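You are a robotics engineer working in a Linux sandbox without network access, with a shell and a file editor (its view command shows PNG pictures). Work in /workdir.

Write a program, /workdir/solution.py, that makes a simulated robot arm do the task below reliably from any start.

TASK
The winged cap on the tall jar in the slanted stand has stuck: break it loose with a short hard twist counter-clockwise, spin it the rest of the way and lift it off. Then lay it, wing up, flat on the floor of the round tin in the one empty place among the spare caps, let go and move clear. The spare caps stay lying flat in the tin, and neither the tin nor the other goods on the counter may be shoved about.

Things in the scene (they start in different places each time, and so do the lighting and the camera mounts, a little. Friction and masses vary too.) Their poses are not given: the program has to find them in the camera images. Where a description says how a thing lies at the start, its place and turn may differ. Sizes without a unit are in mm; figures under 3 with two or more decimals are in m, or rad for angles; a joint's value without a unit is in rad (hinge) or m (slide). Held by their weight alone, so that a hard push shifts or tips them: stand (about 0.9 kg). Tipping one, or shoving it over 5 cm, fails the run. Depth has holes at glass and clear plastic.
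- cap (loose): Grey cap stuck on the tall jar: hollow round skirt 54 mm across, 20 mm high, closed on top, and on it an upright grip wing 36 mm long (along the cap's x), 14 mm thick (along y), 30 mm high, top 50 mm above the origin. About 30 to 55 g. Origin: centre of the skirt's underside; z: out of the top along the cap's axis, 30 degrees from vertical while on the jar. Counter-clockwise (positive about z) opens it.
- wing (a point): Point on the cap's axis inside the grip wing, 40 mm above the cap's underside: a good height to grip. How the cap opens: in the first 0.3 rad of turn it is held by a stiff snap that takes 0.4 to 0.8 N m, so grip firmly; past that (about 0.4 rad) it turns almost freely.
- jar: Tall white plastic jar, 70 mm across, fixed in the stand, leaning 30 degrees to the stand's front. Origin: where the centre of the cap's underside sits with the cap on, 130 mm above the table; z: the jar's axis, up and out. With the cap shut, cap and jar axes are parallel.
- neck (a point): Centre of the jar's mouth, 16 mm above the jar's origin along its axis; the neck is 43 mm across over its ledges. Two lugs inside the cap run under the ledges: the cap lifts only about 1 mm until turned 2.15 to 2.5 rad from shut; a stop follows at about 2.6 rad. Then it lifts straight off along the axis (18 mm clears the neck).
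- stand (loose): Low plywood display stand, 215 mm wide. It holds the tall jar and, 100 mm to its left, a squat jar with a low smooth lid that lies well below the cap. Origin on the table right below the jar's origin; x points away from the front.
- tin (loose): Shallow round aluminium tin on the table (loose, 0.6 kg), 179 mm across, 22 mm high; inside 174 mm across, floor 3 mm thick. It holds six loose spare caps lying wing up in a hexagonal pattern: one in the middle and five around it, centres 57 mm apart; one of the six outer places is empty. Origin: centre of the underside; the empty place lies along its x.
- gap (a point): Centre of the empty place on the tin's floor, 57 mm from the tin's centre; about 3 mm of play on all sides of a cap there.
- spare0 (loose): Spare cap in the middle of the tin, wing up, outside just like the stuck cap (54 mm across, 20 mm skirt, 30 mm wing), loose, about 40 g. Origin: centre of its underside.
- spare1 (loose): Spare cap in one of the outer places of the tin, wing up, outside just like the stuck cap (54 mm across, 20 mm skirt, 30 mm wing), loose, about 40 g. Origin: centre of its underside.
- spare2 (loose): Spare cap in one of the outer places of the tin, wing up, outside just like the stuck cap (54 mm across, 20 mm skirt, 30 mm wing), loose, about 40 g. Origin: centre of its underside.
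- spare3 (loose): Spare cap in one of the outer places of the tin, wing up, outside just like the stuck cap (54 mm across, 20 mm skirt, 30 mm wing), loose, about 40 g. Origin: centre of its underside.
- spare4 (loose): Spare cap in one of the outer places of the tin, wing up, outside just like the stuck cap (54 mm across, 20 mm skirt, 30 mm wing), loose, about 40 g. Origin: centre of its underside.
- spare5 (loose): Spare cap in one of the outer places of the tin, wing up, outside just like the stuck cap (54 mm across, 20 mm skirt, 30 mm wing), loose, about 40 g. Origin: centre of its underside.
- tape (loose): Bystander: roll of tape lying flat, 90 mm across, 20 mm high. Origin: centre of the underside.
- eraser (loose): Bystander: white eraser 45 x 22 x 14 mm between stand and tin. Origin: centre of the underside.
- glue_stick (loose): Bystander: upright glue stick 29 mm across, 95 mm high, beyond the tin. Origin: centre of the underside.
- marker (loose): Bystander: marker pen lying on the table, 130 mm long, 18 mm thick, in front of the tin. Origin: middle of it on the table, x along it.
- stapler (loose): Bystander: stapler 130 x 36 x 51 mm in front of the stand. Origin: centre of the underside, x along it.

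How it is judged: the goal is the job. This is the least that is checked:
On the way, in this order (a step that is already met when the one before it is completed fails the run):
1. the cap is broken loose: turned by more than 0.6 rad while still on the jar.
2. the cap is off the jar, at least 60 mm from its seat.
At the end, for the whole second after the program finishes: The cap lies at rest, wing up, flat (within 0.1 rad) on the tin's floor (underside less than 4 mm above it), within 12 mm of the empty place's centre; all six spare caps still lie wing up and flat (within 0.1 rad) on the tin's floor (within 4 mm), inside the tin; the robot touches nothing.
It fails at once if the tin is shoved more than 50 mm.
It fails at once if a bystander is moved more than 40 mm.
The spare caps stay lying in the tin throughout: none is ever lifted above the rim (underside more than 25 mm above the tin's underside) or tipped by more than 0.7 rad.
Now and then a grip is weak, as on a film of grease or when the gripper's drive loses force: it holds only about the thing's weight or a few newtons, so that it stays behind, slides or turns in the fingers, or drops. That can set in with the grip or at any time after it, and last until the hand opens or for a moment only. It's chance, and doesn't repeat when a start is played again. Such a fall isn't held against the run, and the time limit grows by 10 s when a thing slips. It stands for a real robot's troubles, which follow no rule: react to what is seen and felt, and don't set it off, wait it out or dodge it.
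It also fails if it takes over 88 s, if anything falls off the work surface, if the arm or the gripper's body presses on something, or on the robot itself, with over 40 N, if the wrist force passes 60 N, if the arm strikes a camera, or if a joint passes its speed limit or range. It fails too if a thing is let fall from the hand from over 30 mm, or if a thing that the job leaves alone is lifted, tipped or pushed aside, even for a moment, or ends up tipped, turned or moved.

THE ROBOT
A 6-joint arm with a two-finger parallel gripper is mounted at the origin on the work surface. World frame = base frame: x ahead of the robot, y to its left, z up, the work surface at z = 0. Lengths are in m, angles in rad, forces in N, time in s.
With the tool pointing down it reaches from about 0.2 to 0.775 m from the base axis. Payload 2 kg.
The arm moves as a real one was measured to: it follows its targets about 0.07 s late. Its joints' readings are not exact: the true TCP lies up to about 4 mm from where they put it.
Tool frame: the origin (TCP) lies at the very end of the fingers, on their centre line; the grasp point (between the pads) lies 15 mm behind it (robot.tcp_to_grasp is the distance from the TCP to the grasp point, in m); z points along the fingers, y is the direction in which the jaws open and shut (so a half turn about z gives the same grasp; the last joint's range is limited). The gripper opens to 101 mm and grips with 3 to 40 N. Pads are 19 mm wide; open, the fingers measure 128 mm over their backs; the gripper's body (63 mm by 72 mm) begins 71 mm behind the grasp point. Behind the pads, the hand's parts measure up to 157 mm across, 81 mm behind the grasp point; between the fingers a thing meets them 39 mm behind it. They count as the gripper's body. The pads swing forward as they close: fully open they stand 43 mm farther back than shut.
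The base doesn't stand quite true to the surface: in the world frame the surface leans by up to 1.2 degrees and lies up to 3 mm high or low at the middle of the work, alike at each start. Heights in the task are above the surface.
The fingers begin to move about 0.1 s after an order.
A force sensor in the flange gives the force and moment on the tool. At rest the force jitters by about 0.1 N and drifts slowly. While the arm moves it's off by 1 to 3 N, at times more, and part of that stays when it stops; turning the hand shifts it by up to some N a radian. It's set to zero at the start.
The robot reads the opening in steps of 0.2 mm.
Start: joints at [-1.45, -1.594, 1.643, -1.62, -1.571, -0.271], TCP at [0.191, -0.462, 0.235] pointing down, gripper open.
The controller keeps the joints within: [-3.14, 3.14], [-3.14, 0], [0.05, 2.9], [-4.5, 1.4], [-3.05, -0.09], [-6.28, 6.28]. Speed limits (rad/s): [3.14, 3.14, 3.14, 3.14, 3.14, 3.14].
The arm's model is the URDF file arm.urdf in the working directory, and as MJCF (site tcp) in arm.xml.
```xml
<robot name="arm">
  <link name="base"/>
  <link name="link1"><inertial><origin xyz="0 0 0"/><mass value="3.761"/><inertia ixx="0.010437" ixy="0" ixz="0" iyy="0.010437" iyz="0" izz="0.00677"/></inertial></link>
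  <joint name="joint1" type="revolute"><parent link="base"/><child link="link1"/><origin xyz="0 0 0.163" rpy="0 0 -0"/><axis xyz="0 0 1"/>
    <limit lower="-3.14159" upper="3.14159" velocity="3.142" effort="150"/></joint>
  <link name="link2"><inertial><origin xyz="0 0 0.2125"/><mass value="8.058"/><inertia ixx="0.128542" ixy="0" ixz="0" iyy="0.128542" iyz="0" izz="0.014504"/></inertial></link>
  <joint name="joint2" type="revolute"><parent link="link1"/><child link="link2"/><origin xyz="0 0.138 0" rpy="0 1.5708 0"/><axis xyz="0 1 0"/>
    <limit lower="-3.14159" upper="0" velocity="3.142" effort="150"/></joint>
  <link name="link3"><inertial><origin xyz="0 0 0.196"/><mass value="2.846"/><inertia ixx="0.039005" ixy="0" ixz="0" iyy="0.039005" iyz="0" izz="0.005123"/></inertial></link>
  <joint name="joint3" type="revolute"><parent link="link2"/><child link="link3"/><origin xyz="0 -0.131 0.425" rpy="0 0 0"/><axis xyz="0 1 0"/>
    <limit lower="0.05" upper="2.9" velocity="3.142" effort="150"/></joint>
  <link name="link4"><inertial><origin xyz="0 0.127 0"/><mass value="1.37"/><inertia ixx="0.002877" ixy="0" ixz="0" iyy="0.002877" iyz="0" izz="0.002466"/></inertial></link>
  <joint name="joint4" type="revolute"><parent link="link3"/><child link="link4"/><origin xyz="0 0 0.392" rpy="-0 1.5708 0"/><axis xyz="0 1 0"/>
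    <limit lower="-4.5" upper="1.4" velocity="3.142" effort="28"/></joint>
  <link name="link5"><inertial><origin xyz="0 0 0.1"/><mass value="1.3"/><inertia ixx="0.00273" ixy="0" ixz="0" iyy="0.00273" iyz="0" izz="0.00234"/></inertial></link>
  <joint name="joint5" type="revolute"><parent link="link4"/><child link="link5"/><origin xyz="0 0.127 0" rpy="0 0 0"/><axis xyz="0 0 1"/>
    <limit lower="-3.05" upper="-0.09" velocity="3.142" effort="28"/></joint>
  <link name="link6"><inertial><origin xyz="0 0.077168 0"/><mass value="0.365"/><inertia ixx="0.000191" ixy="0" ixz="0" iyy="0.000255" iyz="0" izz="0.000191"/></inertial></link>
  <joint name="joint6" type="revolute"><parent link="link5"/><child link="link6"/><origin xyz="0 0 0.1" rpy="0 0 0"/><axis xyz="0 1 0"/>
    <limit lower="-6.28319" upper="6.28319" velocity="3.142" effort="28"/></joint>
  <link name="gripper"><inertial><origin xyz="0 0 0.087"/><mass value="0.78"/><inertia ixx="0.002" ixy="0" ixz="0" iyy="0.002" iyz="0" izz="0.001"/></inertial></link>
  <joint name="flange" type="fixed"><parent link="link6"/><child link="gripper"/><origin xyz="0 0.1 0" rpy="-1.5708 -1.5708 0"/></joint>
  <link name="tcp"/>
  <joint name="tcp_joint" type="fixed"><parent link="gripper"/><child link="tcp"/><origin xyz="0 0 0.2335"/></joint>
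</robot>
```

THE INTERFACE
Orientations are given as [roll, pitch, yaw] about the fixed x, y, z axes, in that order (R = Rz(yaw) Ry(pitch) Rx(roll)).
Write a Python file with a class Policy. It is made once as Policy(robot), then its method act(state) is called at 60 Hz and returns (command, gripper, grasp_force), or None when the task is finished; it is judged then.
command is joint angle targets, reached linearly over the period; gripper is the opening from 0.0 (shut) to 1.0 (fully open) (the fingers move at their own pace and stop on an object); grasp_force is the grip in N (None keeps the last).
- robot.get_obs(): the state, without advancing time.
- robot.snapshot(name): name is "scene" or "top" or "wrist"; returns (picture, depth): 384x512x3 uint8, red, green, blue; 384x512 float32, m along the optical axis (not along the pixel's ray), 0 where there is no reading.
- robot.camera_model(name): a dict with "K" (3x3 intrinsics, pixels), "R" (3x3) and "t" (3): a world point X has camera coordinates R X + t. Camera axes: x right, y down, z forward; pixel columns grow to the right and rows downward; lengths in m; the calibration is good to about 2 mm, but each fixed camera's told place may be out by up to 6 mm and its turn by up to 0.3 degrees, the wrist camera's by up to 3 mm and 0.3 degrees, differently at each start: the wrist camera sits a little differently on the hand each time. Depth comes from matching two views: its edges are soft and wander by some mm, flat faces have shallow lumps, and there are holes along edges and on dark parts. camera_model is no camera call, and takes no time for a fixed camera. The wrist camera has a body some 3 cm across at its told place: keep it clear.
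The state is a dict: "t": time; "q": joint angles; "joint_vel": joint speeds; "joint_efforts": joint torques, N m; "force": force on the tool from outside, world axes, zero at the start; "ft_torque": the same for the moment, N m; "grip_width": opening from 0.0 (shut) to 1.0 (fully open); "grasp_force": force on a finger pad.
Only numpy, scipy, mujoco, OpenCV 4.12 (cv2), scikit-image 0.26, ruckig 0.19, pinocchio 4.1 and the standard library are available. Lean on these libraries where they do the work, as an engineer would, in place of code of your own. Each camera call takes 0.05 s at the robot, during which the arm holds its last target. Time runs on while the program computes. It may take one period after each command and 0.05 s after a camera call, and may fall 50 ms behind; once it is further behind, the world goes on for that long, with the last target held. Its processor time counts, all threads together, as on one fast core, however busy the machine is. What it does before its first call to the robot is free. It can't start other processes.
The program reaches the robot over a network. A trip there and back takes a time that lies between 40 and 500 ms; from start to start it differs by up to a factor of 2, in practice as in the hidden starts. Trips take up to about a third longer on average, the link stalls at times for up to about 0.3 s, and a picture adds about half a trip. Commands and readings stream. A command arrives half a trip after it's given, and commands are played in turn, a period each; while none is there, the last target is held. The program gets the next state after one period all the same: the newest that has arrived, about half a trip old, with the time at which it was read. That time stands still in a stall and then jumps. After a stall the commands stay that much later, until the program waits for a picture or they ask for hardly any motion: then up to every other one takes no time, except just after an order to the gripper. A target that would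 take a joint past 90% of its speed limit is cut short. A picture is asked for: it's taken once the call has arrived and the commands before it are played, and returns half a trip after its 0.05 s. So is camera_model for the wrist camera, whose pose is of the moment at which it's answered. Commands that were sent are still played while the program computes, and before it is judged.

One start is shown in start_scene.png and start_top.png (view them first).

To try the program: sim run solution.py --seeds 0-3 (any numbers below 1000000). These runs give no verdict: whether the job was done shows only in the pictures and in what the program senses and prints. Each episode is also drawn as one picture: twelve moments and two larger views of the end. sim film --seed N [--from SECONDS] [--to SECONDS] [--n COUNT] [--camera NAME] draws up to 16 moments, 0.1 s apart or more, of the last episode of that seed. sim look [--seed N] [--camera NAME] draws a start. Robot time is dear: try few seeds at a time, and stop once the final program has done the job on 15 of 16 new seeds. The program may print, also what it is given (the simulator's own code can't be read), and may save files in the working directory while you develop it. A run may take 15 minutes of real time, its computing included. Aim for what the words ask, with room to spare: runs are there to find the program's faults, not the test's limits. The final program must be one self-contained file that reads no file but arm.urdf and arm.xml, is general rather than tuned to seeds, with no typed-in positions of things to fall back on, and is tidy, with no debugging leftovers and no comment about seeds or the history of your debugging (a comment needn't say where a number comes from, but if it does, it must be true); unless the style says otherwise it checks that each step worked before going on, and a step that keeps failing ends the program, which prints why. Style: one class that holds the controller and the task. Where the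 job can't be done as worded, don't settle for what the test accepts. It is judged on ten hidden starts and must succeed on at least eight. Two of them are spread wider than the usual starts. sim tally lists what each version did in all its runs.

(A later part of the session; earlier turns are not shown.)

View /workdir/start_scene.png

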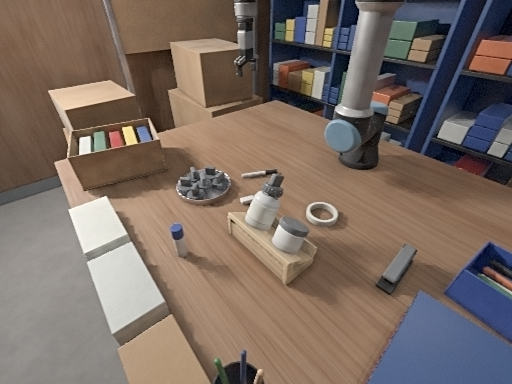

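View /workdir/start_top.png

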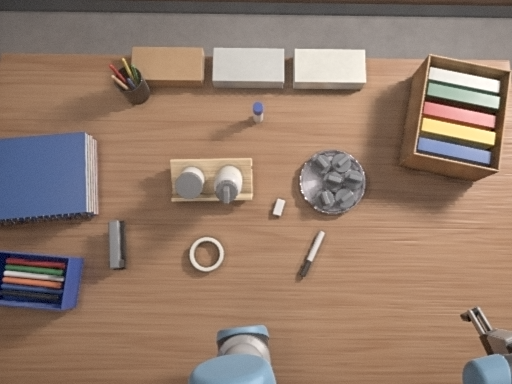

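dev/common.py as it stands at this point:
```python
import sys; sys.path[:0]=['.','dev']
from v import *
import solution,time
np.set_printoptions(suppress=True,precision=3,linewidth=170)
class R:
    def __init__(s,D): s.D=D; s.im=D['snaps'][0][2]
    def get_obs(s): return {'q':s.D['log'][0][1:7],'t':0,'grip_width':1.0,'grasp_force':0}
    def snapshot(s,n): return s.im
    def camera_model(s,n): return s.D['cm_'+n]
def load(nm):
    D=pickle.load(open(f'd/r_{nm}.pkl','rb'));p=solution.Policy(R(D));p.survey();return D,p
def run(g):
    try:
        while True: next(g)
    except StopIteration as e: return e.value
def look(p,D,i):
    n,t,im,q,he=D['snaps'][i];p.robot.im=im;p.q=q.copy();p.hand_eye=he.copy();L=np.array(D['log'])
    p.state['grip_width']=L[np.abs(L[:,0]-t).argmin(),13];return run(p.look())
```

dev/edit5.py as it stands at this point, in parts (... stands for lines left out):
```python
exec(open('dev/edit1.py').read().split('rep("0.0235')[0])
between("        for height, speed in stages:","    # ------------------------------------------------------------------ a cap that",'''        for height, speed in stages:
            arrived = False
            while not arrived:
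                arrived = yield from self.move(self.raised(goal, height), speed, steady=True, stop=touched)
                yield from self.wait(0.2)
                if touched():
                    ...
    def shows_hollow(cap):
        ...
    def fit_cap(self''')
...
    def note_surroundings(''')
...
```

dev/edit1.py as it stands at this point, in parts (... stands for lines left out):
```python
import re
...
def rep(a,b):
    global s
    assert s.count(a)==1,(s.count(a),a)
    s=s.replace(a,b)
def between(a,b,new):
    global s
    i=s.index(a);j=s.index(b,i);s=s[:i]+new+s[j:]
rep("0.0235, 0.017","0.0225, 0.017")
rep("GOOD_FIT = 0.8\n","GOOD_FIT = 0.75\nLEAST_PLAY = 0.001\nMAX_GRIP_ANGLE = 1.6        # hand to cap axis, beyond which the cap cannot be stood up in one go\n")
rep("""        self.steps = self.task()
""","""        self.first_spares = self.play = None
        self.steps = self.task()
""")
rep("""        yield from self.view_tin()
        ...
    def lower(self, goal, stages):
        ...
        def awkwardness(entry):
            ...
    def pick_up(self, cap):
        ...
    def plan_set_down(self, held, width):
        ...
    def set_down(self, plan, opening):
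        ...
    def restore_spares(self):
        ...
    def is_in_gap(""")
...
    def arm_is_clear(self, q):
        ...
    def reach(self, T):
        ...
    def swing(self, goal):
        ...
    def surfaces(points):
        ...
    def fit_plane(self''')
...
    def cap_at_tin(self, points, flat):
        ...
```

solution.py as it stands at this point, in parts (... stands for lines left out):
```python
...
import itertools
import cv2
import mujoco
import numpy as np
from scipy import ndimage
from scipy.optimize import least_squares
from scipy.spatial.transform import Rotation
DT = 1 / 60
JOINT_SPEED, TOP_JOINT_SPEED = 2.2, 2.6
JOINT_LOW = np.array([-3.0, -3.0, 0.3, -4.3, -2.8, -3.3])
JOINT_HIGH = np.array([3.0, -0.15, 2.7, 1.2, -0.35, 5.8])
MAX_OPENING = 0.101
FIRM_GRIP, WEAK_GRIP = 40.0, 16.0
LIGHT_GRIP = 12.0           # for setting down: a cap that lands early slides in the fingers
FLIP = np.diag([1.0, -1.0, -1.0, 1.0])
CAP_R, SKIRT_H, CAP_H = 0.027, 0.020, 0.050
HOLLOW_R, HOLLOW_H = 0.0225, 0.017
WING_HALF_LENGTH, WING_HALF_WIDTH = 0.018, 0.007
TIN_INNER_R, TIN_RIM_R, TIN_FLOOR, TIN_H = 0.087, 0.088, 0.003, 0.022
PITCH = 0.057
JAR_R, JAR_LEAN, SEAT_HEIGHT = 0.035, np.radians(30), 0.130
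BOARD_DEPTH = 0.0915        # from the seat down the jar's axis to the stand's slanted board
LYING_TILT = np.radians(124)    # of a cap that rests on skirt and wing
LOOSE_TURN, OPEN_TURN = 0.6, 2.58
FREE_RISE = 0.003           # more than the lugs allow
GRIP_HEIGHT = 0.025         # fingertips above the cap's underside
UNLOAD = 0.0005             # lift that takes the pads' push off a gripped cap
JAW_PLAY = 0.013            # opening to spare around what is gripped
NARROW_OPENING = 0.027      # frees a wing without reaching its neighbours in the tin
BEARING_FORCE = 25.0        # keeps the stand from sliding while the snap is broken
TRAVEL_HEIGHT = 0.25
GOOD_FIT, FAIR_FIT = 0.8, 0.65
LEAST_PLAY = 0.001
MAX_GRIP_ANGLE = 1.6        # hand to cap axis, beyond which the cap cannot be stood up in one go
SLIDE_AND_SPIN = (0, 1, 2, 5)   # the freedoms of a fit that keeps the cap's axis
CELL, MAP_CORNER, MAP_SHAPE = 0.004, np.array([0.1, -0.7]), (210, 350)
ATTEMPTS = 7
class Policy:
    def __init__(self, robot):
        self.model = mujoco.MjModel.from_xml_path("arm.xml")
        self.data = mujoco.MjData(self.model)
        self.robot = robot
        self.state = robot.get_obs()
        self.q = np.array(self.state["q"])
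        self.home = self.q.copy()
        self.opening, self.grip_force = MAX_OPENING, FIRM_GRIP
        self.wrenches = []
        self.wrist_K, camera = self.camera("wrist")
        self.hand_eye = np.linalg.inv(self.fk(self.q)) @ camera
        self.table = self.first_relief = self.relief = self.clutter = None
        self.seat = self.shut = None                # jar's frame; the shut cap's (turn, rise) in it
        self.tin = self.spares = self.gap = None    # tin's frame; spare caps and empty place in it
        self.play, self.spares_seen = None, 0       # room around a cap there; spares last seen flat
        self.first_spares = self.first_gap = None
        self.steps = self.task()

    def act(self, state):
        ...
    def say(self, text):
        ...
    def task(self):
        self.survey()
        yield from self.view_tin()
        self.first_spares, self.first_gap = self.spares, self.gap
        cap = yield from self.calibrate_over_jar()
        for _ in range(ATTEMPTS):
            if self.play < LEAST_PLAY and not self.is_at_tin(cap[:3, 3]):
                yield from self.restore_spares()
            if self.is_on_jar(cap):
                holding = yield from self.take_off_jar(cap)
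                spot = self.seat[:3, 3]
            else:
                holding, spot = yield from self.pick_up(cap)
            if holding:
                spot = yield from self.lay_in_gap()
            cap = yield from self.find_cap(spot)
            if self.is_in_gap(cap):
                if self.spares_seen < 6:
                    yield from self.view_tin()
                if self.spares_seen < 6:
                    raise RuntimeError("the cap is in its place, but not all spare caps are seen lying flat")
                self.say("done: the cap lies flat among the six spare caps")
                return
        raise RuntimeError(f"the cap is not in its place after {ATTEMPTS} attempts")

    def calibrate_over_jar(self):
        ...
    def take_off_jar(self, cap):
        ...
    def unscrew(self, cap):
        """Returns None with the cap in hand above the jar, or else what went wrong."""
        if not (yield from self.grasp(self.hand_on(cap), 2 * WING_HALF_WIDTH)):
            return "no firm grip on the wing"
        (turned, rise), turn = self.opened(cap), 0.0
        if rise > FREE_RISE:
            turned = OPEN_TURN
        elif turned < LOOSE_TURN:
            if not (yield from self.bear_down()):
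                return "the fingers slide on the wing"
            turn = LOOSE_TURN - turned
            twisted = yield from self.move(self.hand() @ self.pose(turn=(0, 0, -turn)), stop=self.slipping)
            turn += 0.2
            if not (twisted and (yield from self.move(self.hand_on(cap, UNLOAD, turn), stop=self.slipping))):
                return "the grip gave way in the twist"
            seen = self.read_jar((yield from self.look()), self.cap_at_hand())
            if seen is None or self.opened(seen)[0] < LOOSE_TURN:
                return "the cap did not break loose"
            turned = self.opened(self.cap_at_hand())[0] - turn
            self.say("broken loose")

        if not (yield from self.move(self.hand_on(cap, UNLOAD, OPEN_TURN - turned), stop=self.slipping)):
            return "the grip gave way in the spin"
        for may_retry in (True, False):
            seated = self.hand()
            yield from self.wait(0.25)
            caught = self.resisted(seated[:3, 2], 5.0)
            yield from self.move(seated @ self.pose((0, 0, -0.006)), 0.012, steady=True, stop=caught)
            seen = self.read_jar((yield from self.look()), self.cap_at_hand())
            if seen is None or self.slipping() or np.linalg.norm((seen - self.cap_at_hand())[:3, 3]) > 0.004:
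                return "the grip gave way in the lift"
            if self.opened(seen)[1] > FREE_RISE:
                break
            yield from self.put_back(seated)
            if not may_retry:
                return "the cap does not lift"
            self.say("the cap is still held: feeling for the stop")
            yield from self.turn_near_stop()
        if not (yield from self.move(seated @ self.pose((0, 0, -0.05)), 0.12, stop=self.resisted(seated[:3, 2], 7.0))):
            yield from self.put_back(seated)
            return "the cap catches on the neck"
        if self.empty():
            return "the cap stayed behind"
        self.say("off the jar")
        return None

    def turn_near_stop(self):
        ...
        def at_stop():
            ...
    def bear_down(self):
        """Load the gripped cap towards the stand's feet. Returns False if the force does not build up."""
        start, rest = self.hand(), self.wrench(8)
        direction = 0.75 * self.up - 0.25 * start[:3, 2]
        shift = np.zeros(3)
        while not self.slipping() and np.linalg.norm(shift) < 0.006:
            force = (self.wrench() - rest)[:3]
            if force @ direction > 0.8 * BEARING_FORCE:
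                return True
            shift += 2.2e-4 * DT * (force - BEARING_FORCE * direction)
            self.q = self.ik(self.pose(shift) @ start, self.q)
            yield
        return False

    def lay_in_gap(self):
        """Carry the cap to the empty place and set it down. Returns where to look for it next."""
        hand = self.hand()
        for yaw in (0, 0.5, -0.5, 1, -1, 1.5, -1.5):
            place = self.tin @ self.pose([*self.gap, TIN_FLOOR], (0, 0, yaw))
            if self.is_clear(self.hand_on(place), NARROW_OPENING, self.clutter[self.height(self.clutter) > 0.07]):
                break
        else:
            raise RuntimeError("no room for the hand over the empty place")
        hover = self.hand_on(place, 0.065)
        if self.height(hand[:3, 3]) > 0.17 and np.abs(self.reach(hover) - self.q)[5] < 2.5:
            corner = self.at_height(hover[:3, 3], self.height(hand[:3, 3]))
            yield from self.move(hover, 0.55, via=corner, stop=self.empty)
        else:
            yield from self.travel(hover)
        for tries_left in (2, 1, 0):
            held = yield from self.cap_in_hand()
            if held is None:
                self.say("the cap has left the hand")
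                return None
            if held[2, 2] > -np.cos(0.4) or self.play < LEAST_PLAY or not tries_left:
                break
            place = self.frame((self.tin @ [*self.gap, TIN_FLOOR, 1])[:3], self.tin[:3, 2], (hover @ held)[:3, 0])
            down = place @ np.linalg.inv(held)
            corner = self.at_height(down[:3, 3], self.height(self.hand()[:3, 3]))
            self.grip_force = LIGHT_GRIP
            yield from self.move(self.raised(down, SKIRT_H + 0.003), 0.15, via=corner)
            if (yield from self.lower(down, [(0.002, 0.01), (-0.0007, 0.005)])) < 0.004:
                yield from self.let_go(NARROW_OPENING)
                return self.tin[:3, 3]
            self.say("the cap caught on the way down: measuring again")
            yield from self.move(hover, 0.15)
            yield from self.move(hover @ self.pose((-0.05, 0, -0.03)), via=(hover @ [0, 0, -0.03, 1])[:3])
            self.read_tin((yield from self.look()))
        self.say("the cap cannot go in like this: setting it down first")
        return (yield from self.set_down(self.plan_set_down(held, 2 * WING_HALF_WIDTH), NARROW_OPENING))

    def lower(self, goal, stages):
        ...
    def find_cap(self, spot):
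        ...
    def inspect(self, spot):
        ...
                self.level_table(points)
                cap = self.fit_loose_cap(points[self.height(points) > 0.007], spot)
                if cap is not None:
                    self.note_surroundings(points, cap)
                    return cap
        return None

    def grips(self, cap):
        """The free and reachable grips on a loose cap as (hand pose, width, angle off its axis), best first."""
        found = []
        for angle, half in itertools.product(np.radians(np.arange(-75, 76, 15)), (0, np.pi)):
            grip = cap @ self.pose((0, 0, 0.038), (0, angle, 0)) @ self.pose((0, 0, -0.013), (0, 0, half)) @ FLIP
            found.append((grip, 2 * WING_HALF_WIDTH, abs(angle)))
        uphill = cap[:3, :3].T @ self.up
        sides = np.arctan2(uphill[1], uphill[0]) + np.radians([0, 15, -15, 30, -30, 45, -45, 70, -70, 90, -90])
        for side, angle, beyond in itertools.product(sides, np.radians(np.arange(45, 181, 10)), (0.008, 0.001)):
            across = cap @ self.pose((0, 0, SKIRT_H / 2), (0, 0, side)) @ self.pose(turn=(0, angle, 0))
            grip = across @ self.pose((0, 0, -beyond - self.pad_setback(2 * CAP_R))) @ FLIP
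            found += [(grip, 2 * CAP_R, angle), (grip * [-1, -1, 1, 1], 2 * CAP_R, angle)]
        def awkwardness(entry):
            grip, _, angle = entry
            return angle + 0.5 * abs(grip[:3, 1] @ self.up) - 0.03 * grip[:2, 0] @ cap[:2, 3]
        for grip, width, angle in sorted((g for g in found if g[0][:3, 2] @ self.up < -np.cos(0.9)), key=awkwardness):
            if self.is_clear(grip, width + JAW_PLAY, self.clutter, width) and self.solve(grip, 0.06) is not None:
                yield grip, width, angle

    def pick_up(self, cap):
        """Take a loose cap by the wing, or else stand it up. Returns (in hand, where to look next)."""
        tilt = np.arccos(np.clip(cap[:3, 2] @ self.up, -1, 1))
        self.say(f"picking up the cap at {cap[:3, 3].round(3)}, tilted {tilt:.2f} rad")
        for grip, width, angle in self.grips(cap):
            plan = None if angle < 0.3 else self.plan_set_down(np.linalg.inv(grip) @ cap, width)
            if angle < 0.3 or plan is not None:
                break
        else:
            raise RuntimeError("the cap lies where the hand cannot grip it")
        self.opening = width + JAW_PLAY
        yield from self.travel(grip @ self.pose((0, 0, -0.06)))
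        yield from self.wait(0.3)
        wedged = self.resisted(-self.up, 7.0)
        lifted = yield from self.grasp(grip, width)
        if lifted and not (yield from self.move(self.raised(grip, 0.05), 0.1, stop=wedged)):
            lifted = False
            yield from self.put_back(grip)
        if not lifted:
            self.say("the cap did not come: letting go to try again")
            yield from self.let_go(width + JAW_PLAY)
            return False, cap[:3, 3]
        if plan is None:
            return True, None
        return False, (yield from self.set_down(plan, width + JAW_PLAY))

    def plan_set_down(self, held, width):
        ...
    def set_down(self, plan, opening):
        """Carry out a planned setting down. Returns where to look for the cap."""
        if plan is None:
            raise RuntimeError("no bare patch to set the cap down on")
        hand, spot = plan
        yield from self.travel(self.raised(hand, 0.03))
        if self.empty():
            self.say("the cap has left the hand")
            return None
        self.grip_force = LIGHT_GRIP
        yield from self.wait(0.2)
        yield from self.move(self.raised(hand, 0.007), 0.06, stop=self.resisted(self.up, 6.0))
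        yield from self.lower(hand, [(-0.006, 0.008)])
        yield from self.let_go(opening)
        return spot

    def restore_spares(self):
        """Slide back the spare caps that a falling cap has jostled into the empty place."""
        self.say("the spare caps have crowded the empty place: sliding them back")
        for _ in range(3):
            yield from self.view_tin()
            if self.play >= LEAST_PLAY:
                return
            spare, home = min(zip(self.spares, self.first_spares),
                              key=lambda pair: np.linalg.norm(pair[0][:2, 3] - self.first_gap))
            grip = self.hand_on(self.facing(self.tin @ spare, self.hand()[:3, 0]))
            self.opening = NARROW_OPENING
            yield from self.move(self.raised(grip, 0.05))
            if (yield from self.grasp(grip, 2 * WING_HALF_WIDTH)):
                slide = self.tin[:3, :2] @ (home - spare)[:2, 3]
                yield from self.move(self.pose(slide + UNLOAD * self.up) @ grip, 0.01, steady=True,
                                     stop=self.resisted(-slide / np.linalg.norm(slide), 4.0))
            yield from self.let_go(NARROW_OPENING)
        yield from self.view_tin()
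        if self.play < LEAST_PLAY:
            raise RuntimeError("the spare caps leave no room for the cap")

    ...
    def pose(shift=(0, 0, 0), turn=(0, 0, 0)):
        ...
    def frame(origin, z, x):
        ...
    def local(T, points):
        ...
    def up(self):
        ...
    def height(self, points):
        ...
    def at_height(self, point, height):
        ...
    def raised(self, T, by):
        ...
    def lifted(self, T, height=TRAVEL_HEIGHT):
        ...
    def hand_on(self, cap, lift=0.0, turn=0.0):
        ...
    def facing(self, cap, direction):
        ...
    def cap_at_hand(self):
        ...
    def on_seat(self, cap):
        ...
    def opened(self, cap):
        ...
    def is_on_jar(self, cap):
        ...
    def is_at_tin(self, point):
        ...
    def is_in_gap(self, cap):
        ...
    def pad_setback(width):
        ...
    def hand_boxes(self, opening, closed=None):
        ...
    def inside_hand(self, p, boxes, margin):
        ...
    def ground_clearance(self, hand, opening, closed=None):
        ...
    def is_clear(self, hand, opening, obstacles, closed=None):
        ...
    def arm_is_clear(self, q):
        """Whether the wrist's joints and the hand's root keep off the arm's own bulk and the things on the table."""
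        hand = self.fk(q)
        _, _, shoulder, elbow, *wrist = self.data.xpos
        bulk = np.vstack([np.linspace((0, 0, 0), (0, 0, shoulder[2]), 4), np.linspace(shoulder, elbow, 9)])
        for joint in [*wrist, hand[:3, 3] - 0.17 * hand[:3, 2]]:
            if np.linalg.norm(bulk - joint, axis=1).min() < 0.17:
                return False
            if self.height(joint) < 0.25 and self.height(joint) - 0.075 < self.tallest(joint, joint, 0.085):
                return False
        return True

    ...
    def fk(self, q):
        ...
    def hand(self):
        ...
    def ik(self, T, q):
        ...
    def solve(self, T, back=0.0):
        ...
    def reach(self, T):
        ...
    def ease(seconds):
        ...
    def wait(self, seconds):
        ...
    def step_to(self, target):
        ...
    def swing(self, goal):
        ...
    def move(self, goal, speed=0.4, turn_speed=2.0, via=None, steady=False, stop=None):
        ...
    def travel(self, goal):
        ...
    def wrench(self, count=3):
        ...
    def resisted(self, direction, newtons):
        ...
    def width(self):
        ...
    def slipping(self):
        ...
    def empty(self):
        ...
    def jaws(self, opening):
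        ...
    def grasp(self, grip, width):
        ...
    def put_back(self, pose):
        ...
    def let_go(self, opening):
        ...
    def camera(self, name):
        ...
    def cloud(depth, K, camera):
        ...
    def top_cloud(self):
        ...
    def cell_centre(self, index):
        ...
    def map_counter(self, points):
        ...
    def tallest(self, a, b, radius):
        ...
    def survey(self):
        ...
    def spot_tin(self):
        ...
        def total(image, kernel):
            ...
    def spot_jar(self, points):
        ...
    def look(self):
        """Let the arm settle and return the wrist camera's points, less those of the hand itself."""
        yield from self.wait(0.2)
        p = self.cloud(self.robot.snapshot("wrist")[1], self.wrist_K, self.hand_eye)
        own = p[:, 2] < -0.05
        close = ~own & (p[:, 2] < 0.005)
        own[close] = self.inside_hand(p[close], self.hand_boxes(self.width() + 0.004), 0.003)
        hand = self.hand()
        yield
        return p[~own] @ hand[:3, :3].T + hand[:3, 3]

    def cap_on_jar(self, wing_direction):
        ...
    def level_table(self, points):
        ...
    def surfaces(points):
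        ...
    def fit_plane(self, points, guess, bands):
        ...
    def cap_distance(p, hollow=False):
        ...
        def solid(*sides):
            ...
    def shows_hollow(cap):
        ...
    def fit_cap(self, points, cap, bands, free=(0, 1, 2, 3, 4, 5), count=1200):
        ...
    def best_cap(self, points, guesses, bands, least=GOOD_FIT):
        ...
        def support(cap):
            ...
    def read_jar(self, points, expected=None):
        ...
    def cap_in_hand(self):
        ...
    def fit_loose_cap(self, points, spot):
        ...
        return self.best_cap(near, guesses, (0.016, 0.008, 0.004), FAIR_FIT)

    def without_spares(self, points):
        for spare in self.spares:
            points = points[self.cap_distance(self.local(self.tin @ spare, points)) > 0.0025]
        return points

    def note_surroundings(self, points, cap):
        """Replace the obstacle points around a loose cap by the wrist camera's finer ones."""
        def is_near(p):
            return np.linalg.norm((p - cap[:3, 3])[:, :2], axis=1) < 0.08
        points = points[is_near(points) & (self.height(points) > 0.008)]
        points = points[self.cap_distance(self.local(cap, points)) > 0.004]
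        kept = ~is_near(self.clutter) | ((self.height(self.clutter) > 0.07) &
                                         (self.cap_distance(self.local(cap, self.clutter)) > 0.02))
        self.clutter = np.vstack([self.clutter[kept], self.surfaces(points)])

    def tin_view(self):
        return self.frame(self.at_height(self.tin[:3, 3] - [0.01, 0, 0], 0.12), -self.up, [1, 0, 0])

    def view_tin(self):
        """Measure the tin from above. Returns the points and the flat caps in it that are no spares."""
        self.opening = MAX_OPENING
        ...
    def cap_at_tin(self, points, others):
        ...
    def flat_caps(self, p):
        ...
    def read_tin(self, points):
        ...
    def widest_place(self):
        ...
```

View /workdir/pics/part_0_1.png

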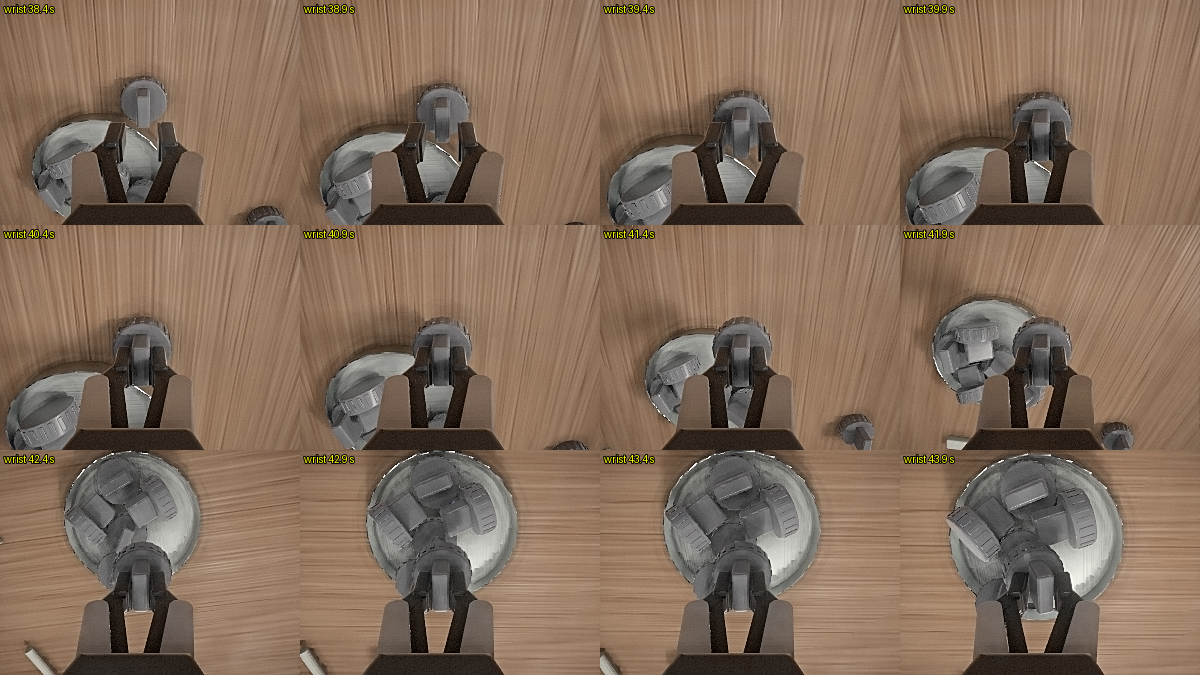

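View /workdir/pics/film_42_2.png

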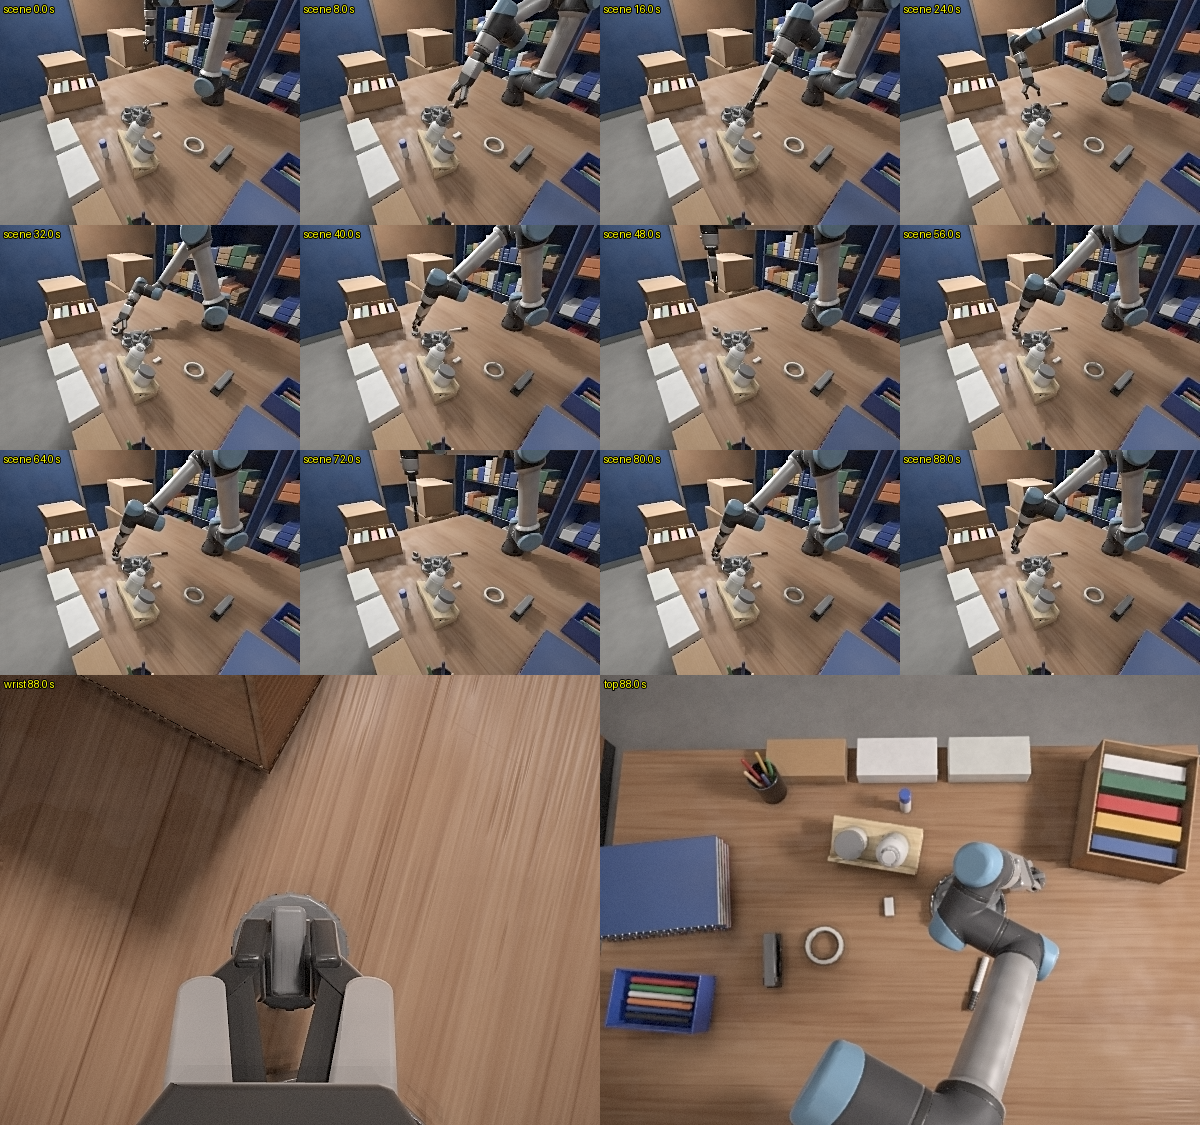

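```bash
cd /workdir; sim film --seed 1 --from 20.8 --to 29.8 --n 16 --camera wrist; cat > dev/g2.py <<'E'
from common import *
import glob
# straight wing grips on every recorded view of an upright cap: which obstacle points are in the way?
for nm in ['2889','3040','1186','3472']:
    D,p=load(nm);p.spares=[]
    for t,x in D['say']:
        if 'picking' in x and float(x.split('tilted')[1][:5])<0.05:
            spot=np.array(x.split('[')[1].split(']')[0].split(),float)
            i=int(np.argmin([abs(s[1]-t) for s in D['snaps']]));P=look(p,D,i);p.level_table(P)
            c=p.fit_loose_cap(P[p.height(P)>0.007],spot);p.clutter=p.clutter[:0];p.note_surroundings(P,c)
            L=p.local(c,p.clutter);print(nm,t,(L[np.hypot(L[:,0],L[:,1])<0.045]*1e3).round(0).tolist())
E
python dev/g2.py
```

```text
picture: /workdir/pics/part_1_1.png
2889 51.6583 []
2889 57.8417 []
2889 64.1417 []
3040 54.2917 []
1186 81.9917 []
3472 46.1667 [[-38.0, 5.0, 18.0], [-36.0, 7.0, 19.0], [-39.0, 3.0, 20.0], [-32.0, 16.0, 21.0], [-33.0, 14.0, 17.0], [-33.0, 16.0, 20.0], [-35.0, 12.0, 10.0], [-36.0, 11.0, 13.0], [-35.0, 12.0, 16.0], [-35.0, 11.0, 20.0], [-37.0, 9.0, 11.0], [-36.0, 9.0, 13.0], [-37.0, 8.0, 17.0], [-36.0, 8.0, 19.0], [-39.0, 7.0, 9.0], [-38.0, 7.0, 11.0], [-37.0, 8.0, 13.0], [-42.0, 2.0, 11.0], [-43.0, 1.0, 13.0], [-42.0, 1.0, 16.0], [-42.0, 1.0, 20.0], [-44.0, -1.0, 11.0], [-44.0, -1.0, 14.0], [-44.0, -1.0, 17.0], [-29.0, 25.0, 10.0], [-29.0, 25.0, 19.0], [-30.0, 23.0, 10.0], [-29.0, 23.0, 13.0], [-29.0, 25.0, 16.0], [-30.0, 24.0, 19.0], [-31.0, 22.0, 10.0], [-31.0, 22.0, 13.0], [-31.0, 21.0, 16.0], [-32.0, 20.0, 19.0], [-33.0, 18.0, 10.0], [-32.0, 18.0, 17.0], [-33.0, 18.0, 19.0], [-35.0, 14.0, 10.0], [-27.0, 31.0, 16.0], [-27.0, 32.0, 19.0], [-28.0, 31.0, 10.0], [-28.0, 30.0, 13.0], [-28.0, 30.0, 16.0], [-28.0, 31.0, 20.0], [-27.0, 35.0, 10.0], [-27.0, 36.0, 13.0], [-26.0, 36.0, 16.0], [-26.0, 36.0, 19.0], [-28.0, 33.0, 11.0]]
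```

View /workdir/pics/part_1_1.png

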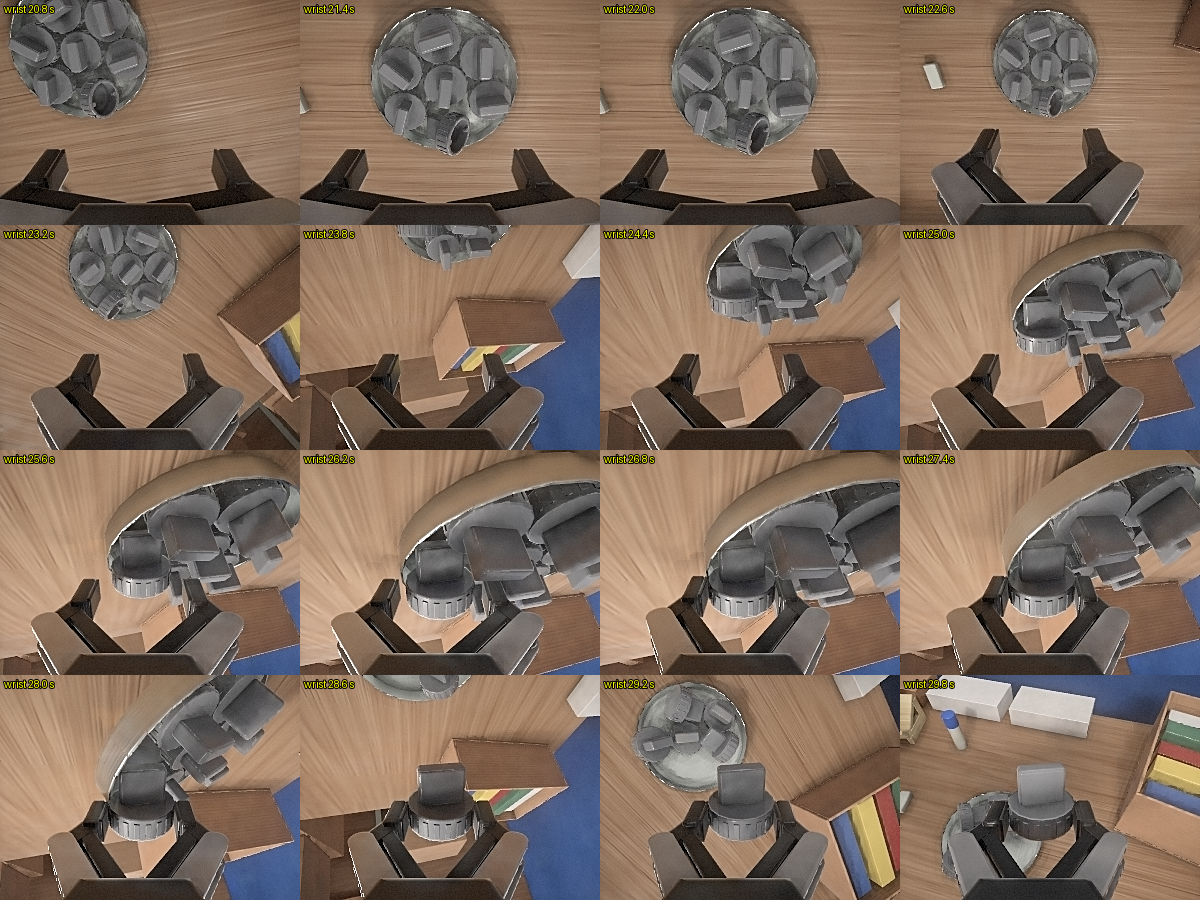

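```bash
cd /workdir; cat > dev/edit6.py <<'E'
exec(open('dev/edit1.py').read().split('rep("0.0235')[0])
between("    def note_surroundings(","    def tin_view(",'''    def tin_solids(self):
        """Points on the tin's wall, which is too thin for the depth pictures, and on the spare caps."""
        angle, radius, z = np.mgrid[0:2 * np.pi:0.03, TIN_INNER_R:0.091:0.003, 0.009:0.026:0.004].reshape(3, -1)
        parts = [np.column_stack([radius * np.cos(angle), radius * np.sin(angle), z])]
        grid = np.mgrid[-0.027:0.028:0.003, -0.027:0.028:0.003, 0.011:0.051:0.003].reshape(3, -1).T
        shell = grid[np.abs(self.cap_distance(grid) + 0.001) < 0.0015]
        parts += [shell @ spare[:3, :3].T + spare[:3, 3] for spare in self.spares]
        return np.vstack(parts) @ self.tin[:3, :3].T + self.tin[:3, 3]

    def note_surroundings(self, points, cap):
        """Replace the obstacle points around a loose cap by the wrist camera's finer ones."""
        def is_near(p):
            return np.linalg.norm((p - cap[:3, 3])[:, :2], axis=1) < 0.08
        def off_cap(p, margin):
            x, y, z = self.local(cap, p).T
            outline = np.interp(z, [SKIRT_H, CAP_H], [CAP_R, np.hypot(WING_HALF_LENGTH, WING_HALF_WIDTH)])
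            return (np.hypot(x, y) > outline + margin) | (np.abs(z - CAP_H / 2) > CAP_H / 2 + margin)
        seen = self.surfaces(points[is_near(points) & (self.height(points) > 0.008) & off_cap(points, 0.003)])
        kept = ~is_near(self.clutter) | ((self.height(self.clutter) > 0.07) & off_cap(self.clutter, 0.02))
        solids = self.tin_solids()
        self.clutter = np.vstack([self.clutter[kept], seen, solids[is_near(solids)]])

''')
between("        for joint in [*wrist, hand","        return True\n\n    # ---",'''        if min(np.linalg.norm(bulk - part, axis=1).min() for part in [*wrist, hand[:3, 3] - 0.17 * hand[:3, 2]]) < 0.17:
            return False
        return all(self.height(joint) - 0.075 > self.tallest(joint, joint, 0.085) for joint in wrist)
@@''')
rep("@@        return True\n","")
rep("""            yield from self.wait(0.25)
            caught = self.resisted(seated[:3, 2], 5.0)
            yield from self.move(seated @ self.pose((0, 0, -0.006)), 0.012, steady=True, stop=caught)
""","""            yield from self.wait(0.15)
            yield from self.move(seated @ self.pose((0, 0, -0.0045)), 0.012, steady=True)
""")
rep("np.linalg.norm((seen - self.cap_at_hand())[:3, 3]) > 0.004","np.linalg.norm((seen - self.cap_at_hand())[:3, 3]) > 0.003")
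rep("""        wedged = self.resisted(-self.up, 7.0)
        lifted = yield from self.grasp(grip, width)
        if lifted and not (yield from self.move(self.raised(grip, 0.05), 0.1, stop=wedged)):
            lifted = False
            yield from self.put_back(grip)
        if not lifted:
""","""        wedged = self.resisted(-self.up, 3.5)
        lifted = yield from self.grasp(grip, width)
        if lifted:
            yield from self.move(self.raised(grip, 0.008), 0.04)
            yield from self.wait(0.3)
            if wedged():
                lifted = False
                yield from self.put_back(grip)
        if not lifted:
""")
rep("""        if plan is None:
            return True, None
""","""        yield from self.move(self.raised(grip, 0.05), 0.12)
        if plan is None:
            return True, None
""")
rep("""            if self.play < LEAST_PLAY and not self.is_at_tin(cap[:3, 3]):
                yield from self.restore_spares()
            if self.is_on_jar(cap):
                holding = yield from self.take_off_jar(cap)
                spot = self.seat[:3, 3]
            else:
""","""            if self.is_on_jar(cap):
                holding = yield from self.take_off_jar(cap)
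                spot = self.seat[:3, 3]
            else:
                if self.tin_in_doubt and not self.is_at_tin(cap[:3, 3]) and cap[:3, 2] @ self.up > 0.9:
                    yield from self.restore_spares()
""")
rep("""        self.first_spares = self.first_gap = None
""","""        self.first_spares = self.first_gap = None
        self.tin_in_doubt = False                   # the cap has been near the tin since it was last in order
""")
rep("""        hand = self.hand()
        for yaw in (0, 0.5""","""        hand, self.tin_in_doubt = self.hand(), True
        for yaw in (0, 0.5""")
between('''        """Slide back the spare caps''',"            spare, home = min(",'''        """Check the tin after a mishap, and slide back spare caps that were jostled into the empty place."""
        for tries_left in (3, 2, 1, 0):
            yield from self.view_tin()
            if self.spares_seen < 6:
                raise RuntimeError("not all spare caps are seen lying flat")
            if self.play >= LEAST_PLAY:
                self.tin_in_doubt = False
                return
            if not tries_left:
                raise RuntimeError("the spare caps leave no room for the cap")
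            self.say("a spare cap crowds the empty place: sliding it back")
''')
rep("""        yield from self.view_tin()
        if self.play < LEAST_PLAY:
            raise RuntimeError("the spare caps leave no room for the cap")
""","")
open('solution.py','w').write(s)
E
python dev/edit6.py; cat > dev/g3.py <<'E'
from common import *
for nm in ['2889','3040','1186','3472']:
    D,p=load(nm);P=look(p,D,1);p.read_tin(P);p.first_gap=p.gap;p.tin[:3,3]-=p.tin_view()[:3,:3]@(D['snaps'][1][4]-D['snaps'][-1][4])[:3,3]
    p.robot.im=[s for s in D['snaps'] if s[0]=='top'][1][2];p.map_counter(p.top_cloud())
    t,x=[e for e in D['say'] if 'picking' in e[1]][0];print(nm,x)
    i=int(np.argmin([abs(s[1]-t) for s in D['snaps']]));P=look(p,D,i);o=p.read_tin(P);p.level_table(P);t0=time.time()
    c=p.cap_at_tin(P,o);t1=time.time();G=list(p.grips(c));print(c[:3,3],len(G),[(w,round(a,2),g[:3,2].round(1).tolist()) for g,w,a in G[:4]],t1-t0,time.time()-t1)
E
OMP_NUM_THREADS=1 python dev/g3.py
```

```text
2889 picking up the cap at [ 0.549 -0.207  0.046], tilted 2.00 rad
[ 0.549 -0.207  0.046] 0 [] 0.1495983600616455 0.15140867233276367
3040 picking up the cap at [ 0.561 -0.115  0.05 ], tilted 2.55 rad
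[ 0.561 -0.115  0.05 ] 74 [(0.054, np.float64(1.83), [-0.7, -0.1, -0.7]), (0.054, np.float64(2.01), [-0.5, -0.2, -0.9]), (0.054, np.float64(2.01), [-0.5, -0.2, -0.9]), (0.054, np.float64(2.01), [-0.5, -0.2, -0.9])] 0.13439083099365234 0.4770674705505371
1186 picking up the cap at [ 0.476 -0.201  0.043], tilted 1.95 rad
[ 0.476 -0.201  0.043] 0 [] 0.14531946182250977 0.1338810920715332
3472 picking up the cap at [ 0.572 -0.139  0.06 ], tilted 1.85 rad
[ 0.571 -0.139  0.06 ] 18 [(0.054, np.float64(1.66), [0.1, -0.3, -0.9]), (0.054, np.float64(1.66), [0.1, -0.3, -0.9]), (0.054, np.float64(1.83), [0.2, -0.2, -1.0]), (0.054, np.float64(1.83), [0.2, -0.2, -1.0])] 0.1425762176513672 0.2947275638580322
```

```bash
cd /workdir; cat > dev/g4.py <<'E'
from common import *
ims=[]
for nm in ['2889','1186']:
    D,p=load(nm);P=look(p,D,1);p.read_tin(P);p.first_gap=p.gap;p.tin[:3,3]-=p.tin_view()[:3,:3]@(D['snaps'][1][4]-D['snaps'][-1][4])[:3,3]
    p.robot.im=[s for s in D['snaps'] if s[0]=='top'][1][2];p.map_counter(p.top_cloud())
    t,x=[e for e in D['say'] if 'picking' in e[1]][0];print(nm,x)
    i=int(np.argmin([abs(s[1]-t) for s in D['snaps']]));P=look(p,D,i);o=p.read_tin(P);p.level_table(P);ims.append(D['snaps'][i][2][0])
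    c=p.cap_at_tin(P,o);res=[]
    def ic(g,o,ob,w):
        L=p.local(g,ob);k=p.inside_hand(L,p.hand_boxes(o,w),0.001);T=p.local(p.tin,ob[k])
        if k.any(): res.append((k.sum(),w,g[:3,2].round(2).tolist(),(L[k].min(0)*1e3).round().tolist(),(L[k].max(0)*1e3).round().tolist(),'tin r,z',(np.hypot(T[:,0],T[:,1]).mean()*1e3).round(),(T[:,2].mean()*1e3).round()))
        return False
    p.is_clear=ic;list(p.grips(c))
    for r in sorted(res)[:12:2]: print(*r)
cv2.imwrite('d/a.png',cv2.resize(np.hstack(ims)[:300,:,::-1],None,fx=1.5,fy=1.5))
E
OMP_NUM_THREADS=1 python dev/g4.py
```

View /workdir/d/a.png

```text
2889 picking up the cap at [ 0.549 -0.207  0.046], tilted 2.00 rad
1 0.054 [0.17, -0.33, -0.93] [-11.0, 37.0, -10.0] [-11.0, 37.0, -10.0] tin r,z 18.0 38.0
3 0.054 [0.09, -0.18, -0.98] [-12.0, 37.0, -15.0] [-11.0, 37.0, -9.0] tin r,z 18.0 38.0
8 0.054 [0.0, -0.03, -1.0] [-11.0, 37.0, -29.0] [-11.0, 37.0, -8.0] tin r,z 18.0 42.0
19 0.054 [0.0, -0.03, -1.0] [-11.0, -43.0, -36.0] [11.0, 37.0, -8.0] tin r,z 51.0 33.0
25 0.054 [-0.08, 0.12, -0.99] [-12.0, 33.0, -31.0] [-7.0, 42.0, -10.0] tin r,z 16.0 46.0
26 0.054 [0.09, -0.18, -0.98] [-20.0, -48.0, -40.0] [12.0, 44.0, -8.0] tin r,z 51.0 30.0
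1186 picking up the cap at [ 0.476 -0.201  0.043], tilted 1.95 rad
10 0.054 [0.51, 0.45, -0.73] [-12.0, -48.0, -16.0] [11.0, 48.0, -9.0] tin r,z 73.0 36.0
13 0.054 [0.41, 0.35, -0.84] [-12.0, -48.0, -18.0] [11.0, 48.0, -9.0] tin r,z 71.0 37.0
20 0.054 [0.3, 0.25, -0.92] [-12.0, -48.0, -25.0] [11.0, 48.0, -8.0] tin r,z 70.0 38.0
21 0.054 [0.59, 0.37, -0.72] [-12.0, -48.0, -25.0] [6.0, -36.0, -8.0] tin r,z 83.0 23.0
22 0.054 [0.52, 0.25, -0.82] [-12.0, -48.0, -23.0] [12.0, -38.0, -8.0] tin r,z 77.0 23.0
23 0.054 [0.43, 0.12, -0.9] [-12.0, 38.0, -21.0] [11.0, 48.0, -8.0] tin r,z 74.0 23.0
```

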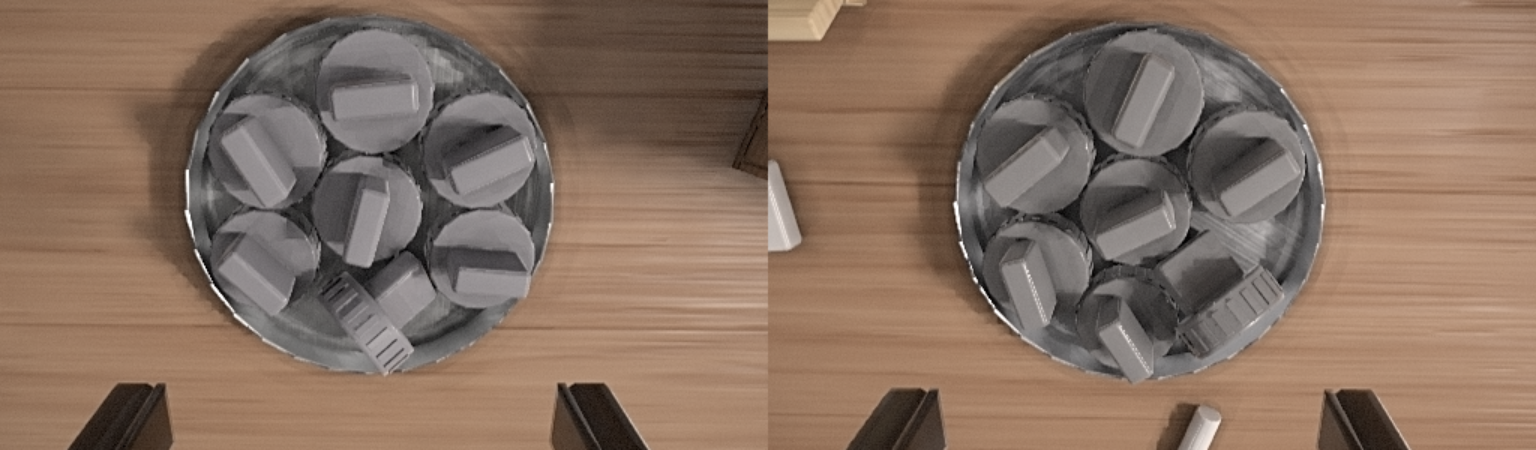

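```bash
cd /workdir; cat > dev/edit7.py <<'E'
exec(open('dev/edit1.py').read().split('rep("0.0235')[0])
between("    def grips(self, cap):","    def pick_up(",'''    def grips(self, cap):
        """The free and reachable grips on a loose cap as (hand pose, width, angle off its axis), best first.

        The jaws close on the wing, across the skirt, or on the skirt's edge along the cap's axis.
        """
        found = []
        for angle in np.radians(np.arange(-75, 76, 15)):
            grip = self.pose((0, 0, 0.038), (0, angle, 0)) @ self.pose((0, 0, -0.013))
            found.append((grip, 2 * WING_HALF_WIDTH, abs(angle)))
        uphill = cap[:3, :3].T @ self.up
        for side in np.arctan2(uphill[1], uphill[0]) + np.radians([0, 15, -15, 30, -30, 45, -45, 70, -70, 90, -90]):
            middle = self.pose((0, 0, SKIRT_H / 2), (0, 0, side))
            for angle, beyond in itertools.product(np.radians(np.arange(45, 181, 10)), (0.008, 0.001)):
                depth = beyond + self.pad_setback(2 * CAP_R)
                found.append((middle @ self.pose(turn=(0, angle, 0)) @ self.pose((0, 0, -depth)), 2 * CAP_R, angle))
            wing_reach = abs(np.cos(side)) * WING_HALF_LENGTH + abs(np.sin(side)) * WING_HALF_WIDTH
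            edge = self.frame((max(0.013, wing_reach + 0.001), 0, 0), (1, 0, 0), (0, 1, 0))
            found.append((middle @ edge, SKIRT_H, np.pi / 2))
        found = [(cap @ grip @ half @ FLIP, width, angle) for grip, width, angle in found
                 for half in (np.eye(4), np.diag([-1.0, -1.0, 1.0, 1.0]))]
        def awkwardness(entry):
            grip, _, angle = entry
            return angle + (angle > MAX_GRIP_ANGLE) + 0.5 * abs(grip[:3, 1] @ self.up) - 0.03 * grip[:2, 0] @ cap[:2, 3]
        for grip, width, angle in sorted((g for g in found if g[0][:3, 2] @ self.up < -np.cos(0.9)), key=awkwardness):
            if self.is_clear(grip, width + JAW_PLAY, self.clutter, width) and self.solve(grip, 0.06) is not None:
                yield grip, width, angle

''')
open('solution.py','w').write(s)
E
python dev/edit7.py; cat >> dev/g3.py <<'E'
    for g,w,a in G[:3]:
        t1=time.time();pl=p.plan_set_down(np.linalg.inv(g)@c,w);print('   ',w,round(a,2),pl and (pl[1],pl[0][:3,2],p.ground_clearance(pl[0],w+.013,w)),time.time()-t1)
E
OMP_NUM_THREADS=1 python dev/g3.py
```

```text
2889 picking up the cap at [ 0.549 -0.207  0.046], tilted 2.00 rad
[ 0.549 -0.207  0.046] 12 [(0.02, 1.57, [0.3, 0.5, -0.8]), (0.02, 1.57, [0.0, 0.5, -0.9]), (0.02, 1.57, [0.5, 0.6, -0.7]), (0.02, 1.57, [-0.2, 0.3, -0.9])] 0.15109705924987793 0.20769453048706055
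    0.02 1.57 (array([ 0.46, -0.26,  0.01]), array([ 0.807,  0.225, -0.547]), np.float64(0.005169699744842295)) 0.013933181762695312
    0.02 1.57 (array([ 0.46, -0.26,  0.01]), array([ 0.807,  0.225, -0.547]), np.float64(0.005350218786290346)) 0.014153003692626953
    0.02 1.57 (array([ 0.46, -0.26,  0.01]), array([ 0.807,  0.225, -0.547]), np.float64(0.005169699744842212)) 0.013327836990356445
3040 picking up the cap at [ 0.561 -0.115  0.05 ], tilted 2.55 rad
[ 0.561 -0.115  0.05 ] 74 [(0.054, np.float64(1.83), [-0.7, -0.1, -0.7]), (0.054, np.float64(2.01), [-0.5, -0.2, -0.9]), (0.054, np.float64(2.01), [-0.5, -0.2, -0.9]), (0.054, np.float64(2.01), [-0.5, -0.2, -0.9])] 0.14599895477294922 0.4927043914794922
    0.054 1.83 (array([ 0.62 , -0.22 ,  0.006]), array([ 0.157,  0.271, -0.95 ]), np.float64(0.027229821680827083)) 0.02933502197265625
    0.054 2.01 (array([ 0.62 , -0.22 ,  0.006]), array([ 0.074,  0.123, -0.99 ]), np.float64(0.03208501035035062)) 0.02891063690185547
    0.054 2.01 (array([ 0.62 , -0.22 ,  0.006]), array([ 0.074,  0.123, -0.99 ]), np.float64(0.025171191966184652)) 0.029586076736450195
1186 picking up the cap at [ 0.476 -0.201  0.043], tilted 1.95 rad
[ 0.476 -0.201  0.043] 8 [(0.02, 1.57, [-0.1, -0.4, -0.9]), (0.02, 1.57, [-0.3, -0.3, -0.9]), (0.02, 1.57, [0.1, -0.6, -0.8]), (0.02, 1.57, [-0.4, -0.1, -0.9])] 0.14048147201538086 0.1645677089691162
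    0.02 1.57 (array([ 0.42 , -0.26 ,  0.009]), array([ 0.816,  0.196, -0.544]), np.float64(0.008539641446461015)) 0.013455867767333984
    0.02 1.57 (array([ 0.42 , -0.26 ,  0.009]), array([ 0.816,  0.196, -0.544]), np.float64(0.007314975376266186)) 0.013277053833007812
    0.02 1.57 (array([ 0.42 , -0.26 ,  0.009]), array([ 0.816,  0.196, -0.544]), np.float64(0.009092803047744881)) 0.013012886047363281
3472 picking up the cap at [ 0.572 -0.139  0.06 ], tilted 1.85 rad
[ 0.571 -0.139  0.06 ] 30 [(0.02, 1.57, [-0.2, -0.2, -1.0]), (0.02, 1.57, [0.1, -0.4, -0.9]), (0.02, 1.57, [-0.4, -0.1, -0.9]), (0.02, 1.57, [0.3, -0.5, -0.8])] 0.14973998069763184 0.3593153953552246
    0.02 1.57 (array([ 0.46 , -0.22 ,  0.009]), array([ 0.789,  0.284, -0.544]), np.float64(0.009081080819250822)) 0.014529943466186523
    0.02 1.57 (array([ 0.46 , -0.22 ,  0.009]), array([ 0.789,  0.284, -0.544]), np.float64(0.008490742290620721)) 0.01557779312133789
    0.02 1.57 (array([ 0.46 , -0.22 ,  0.009]), array([ 0.789,  0.284, -0.544]), np.float64(0.008963016680484947)) 0.014623403549194336
```

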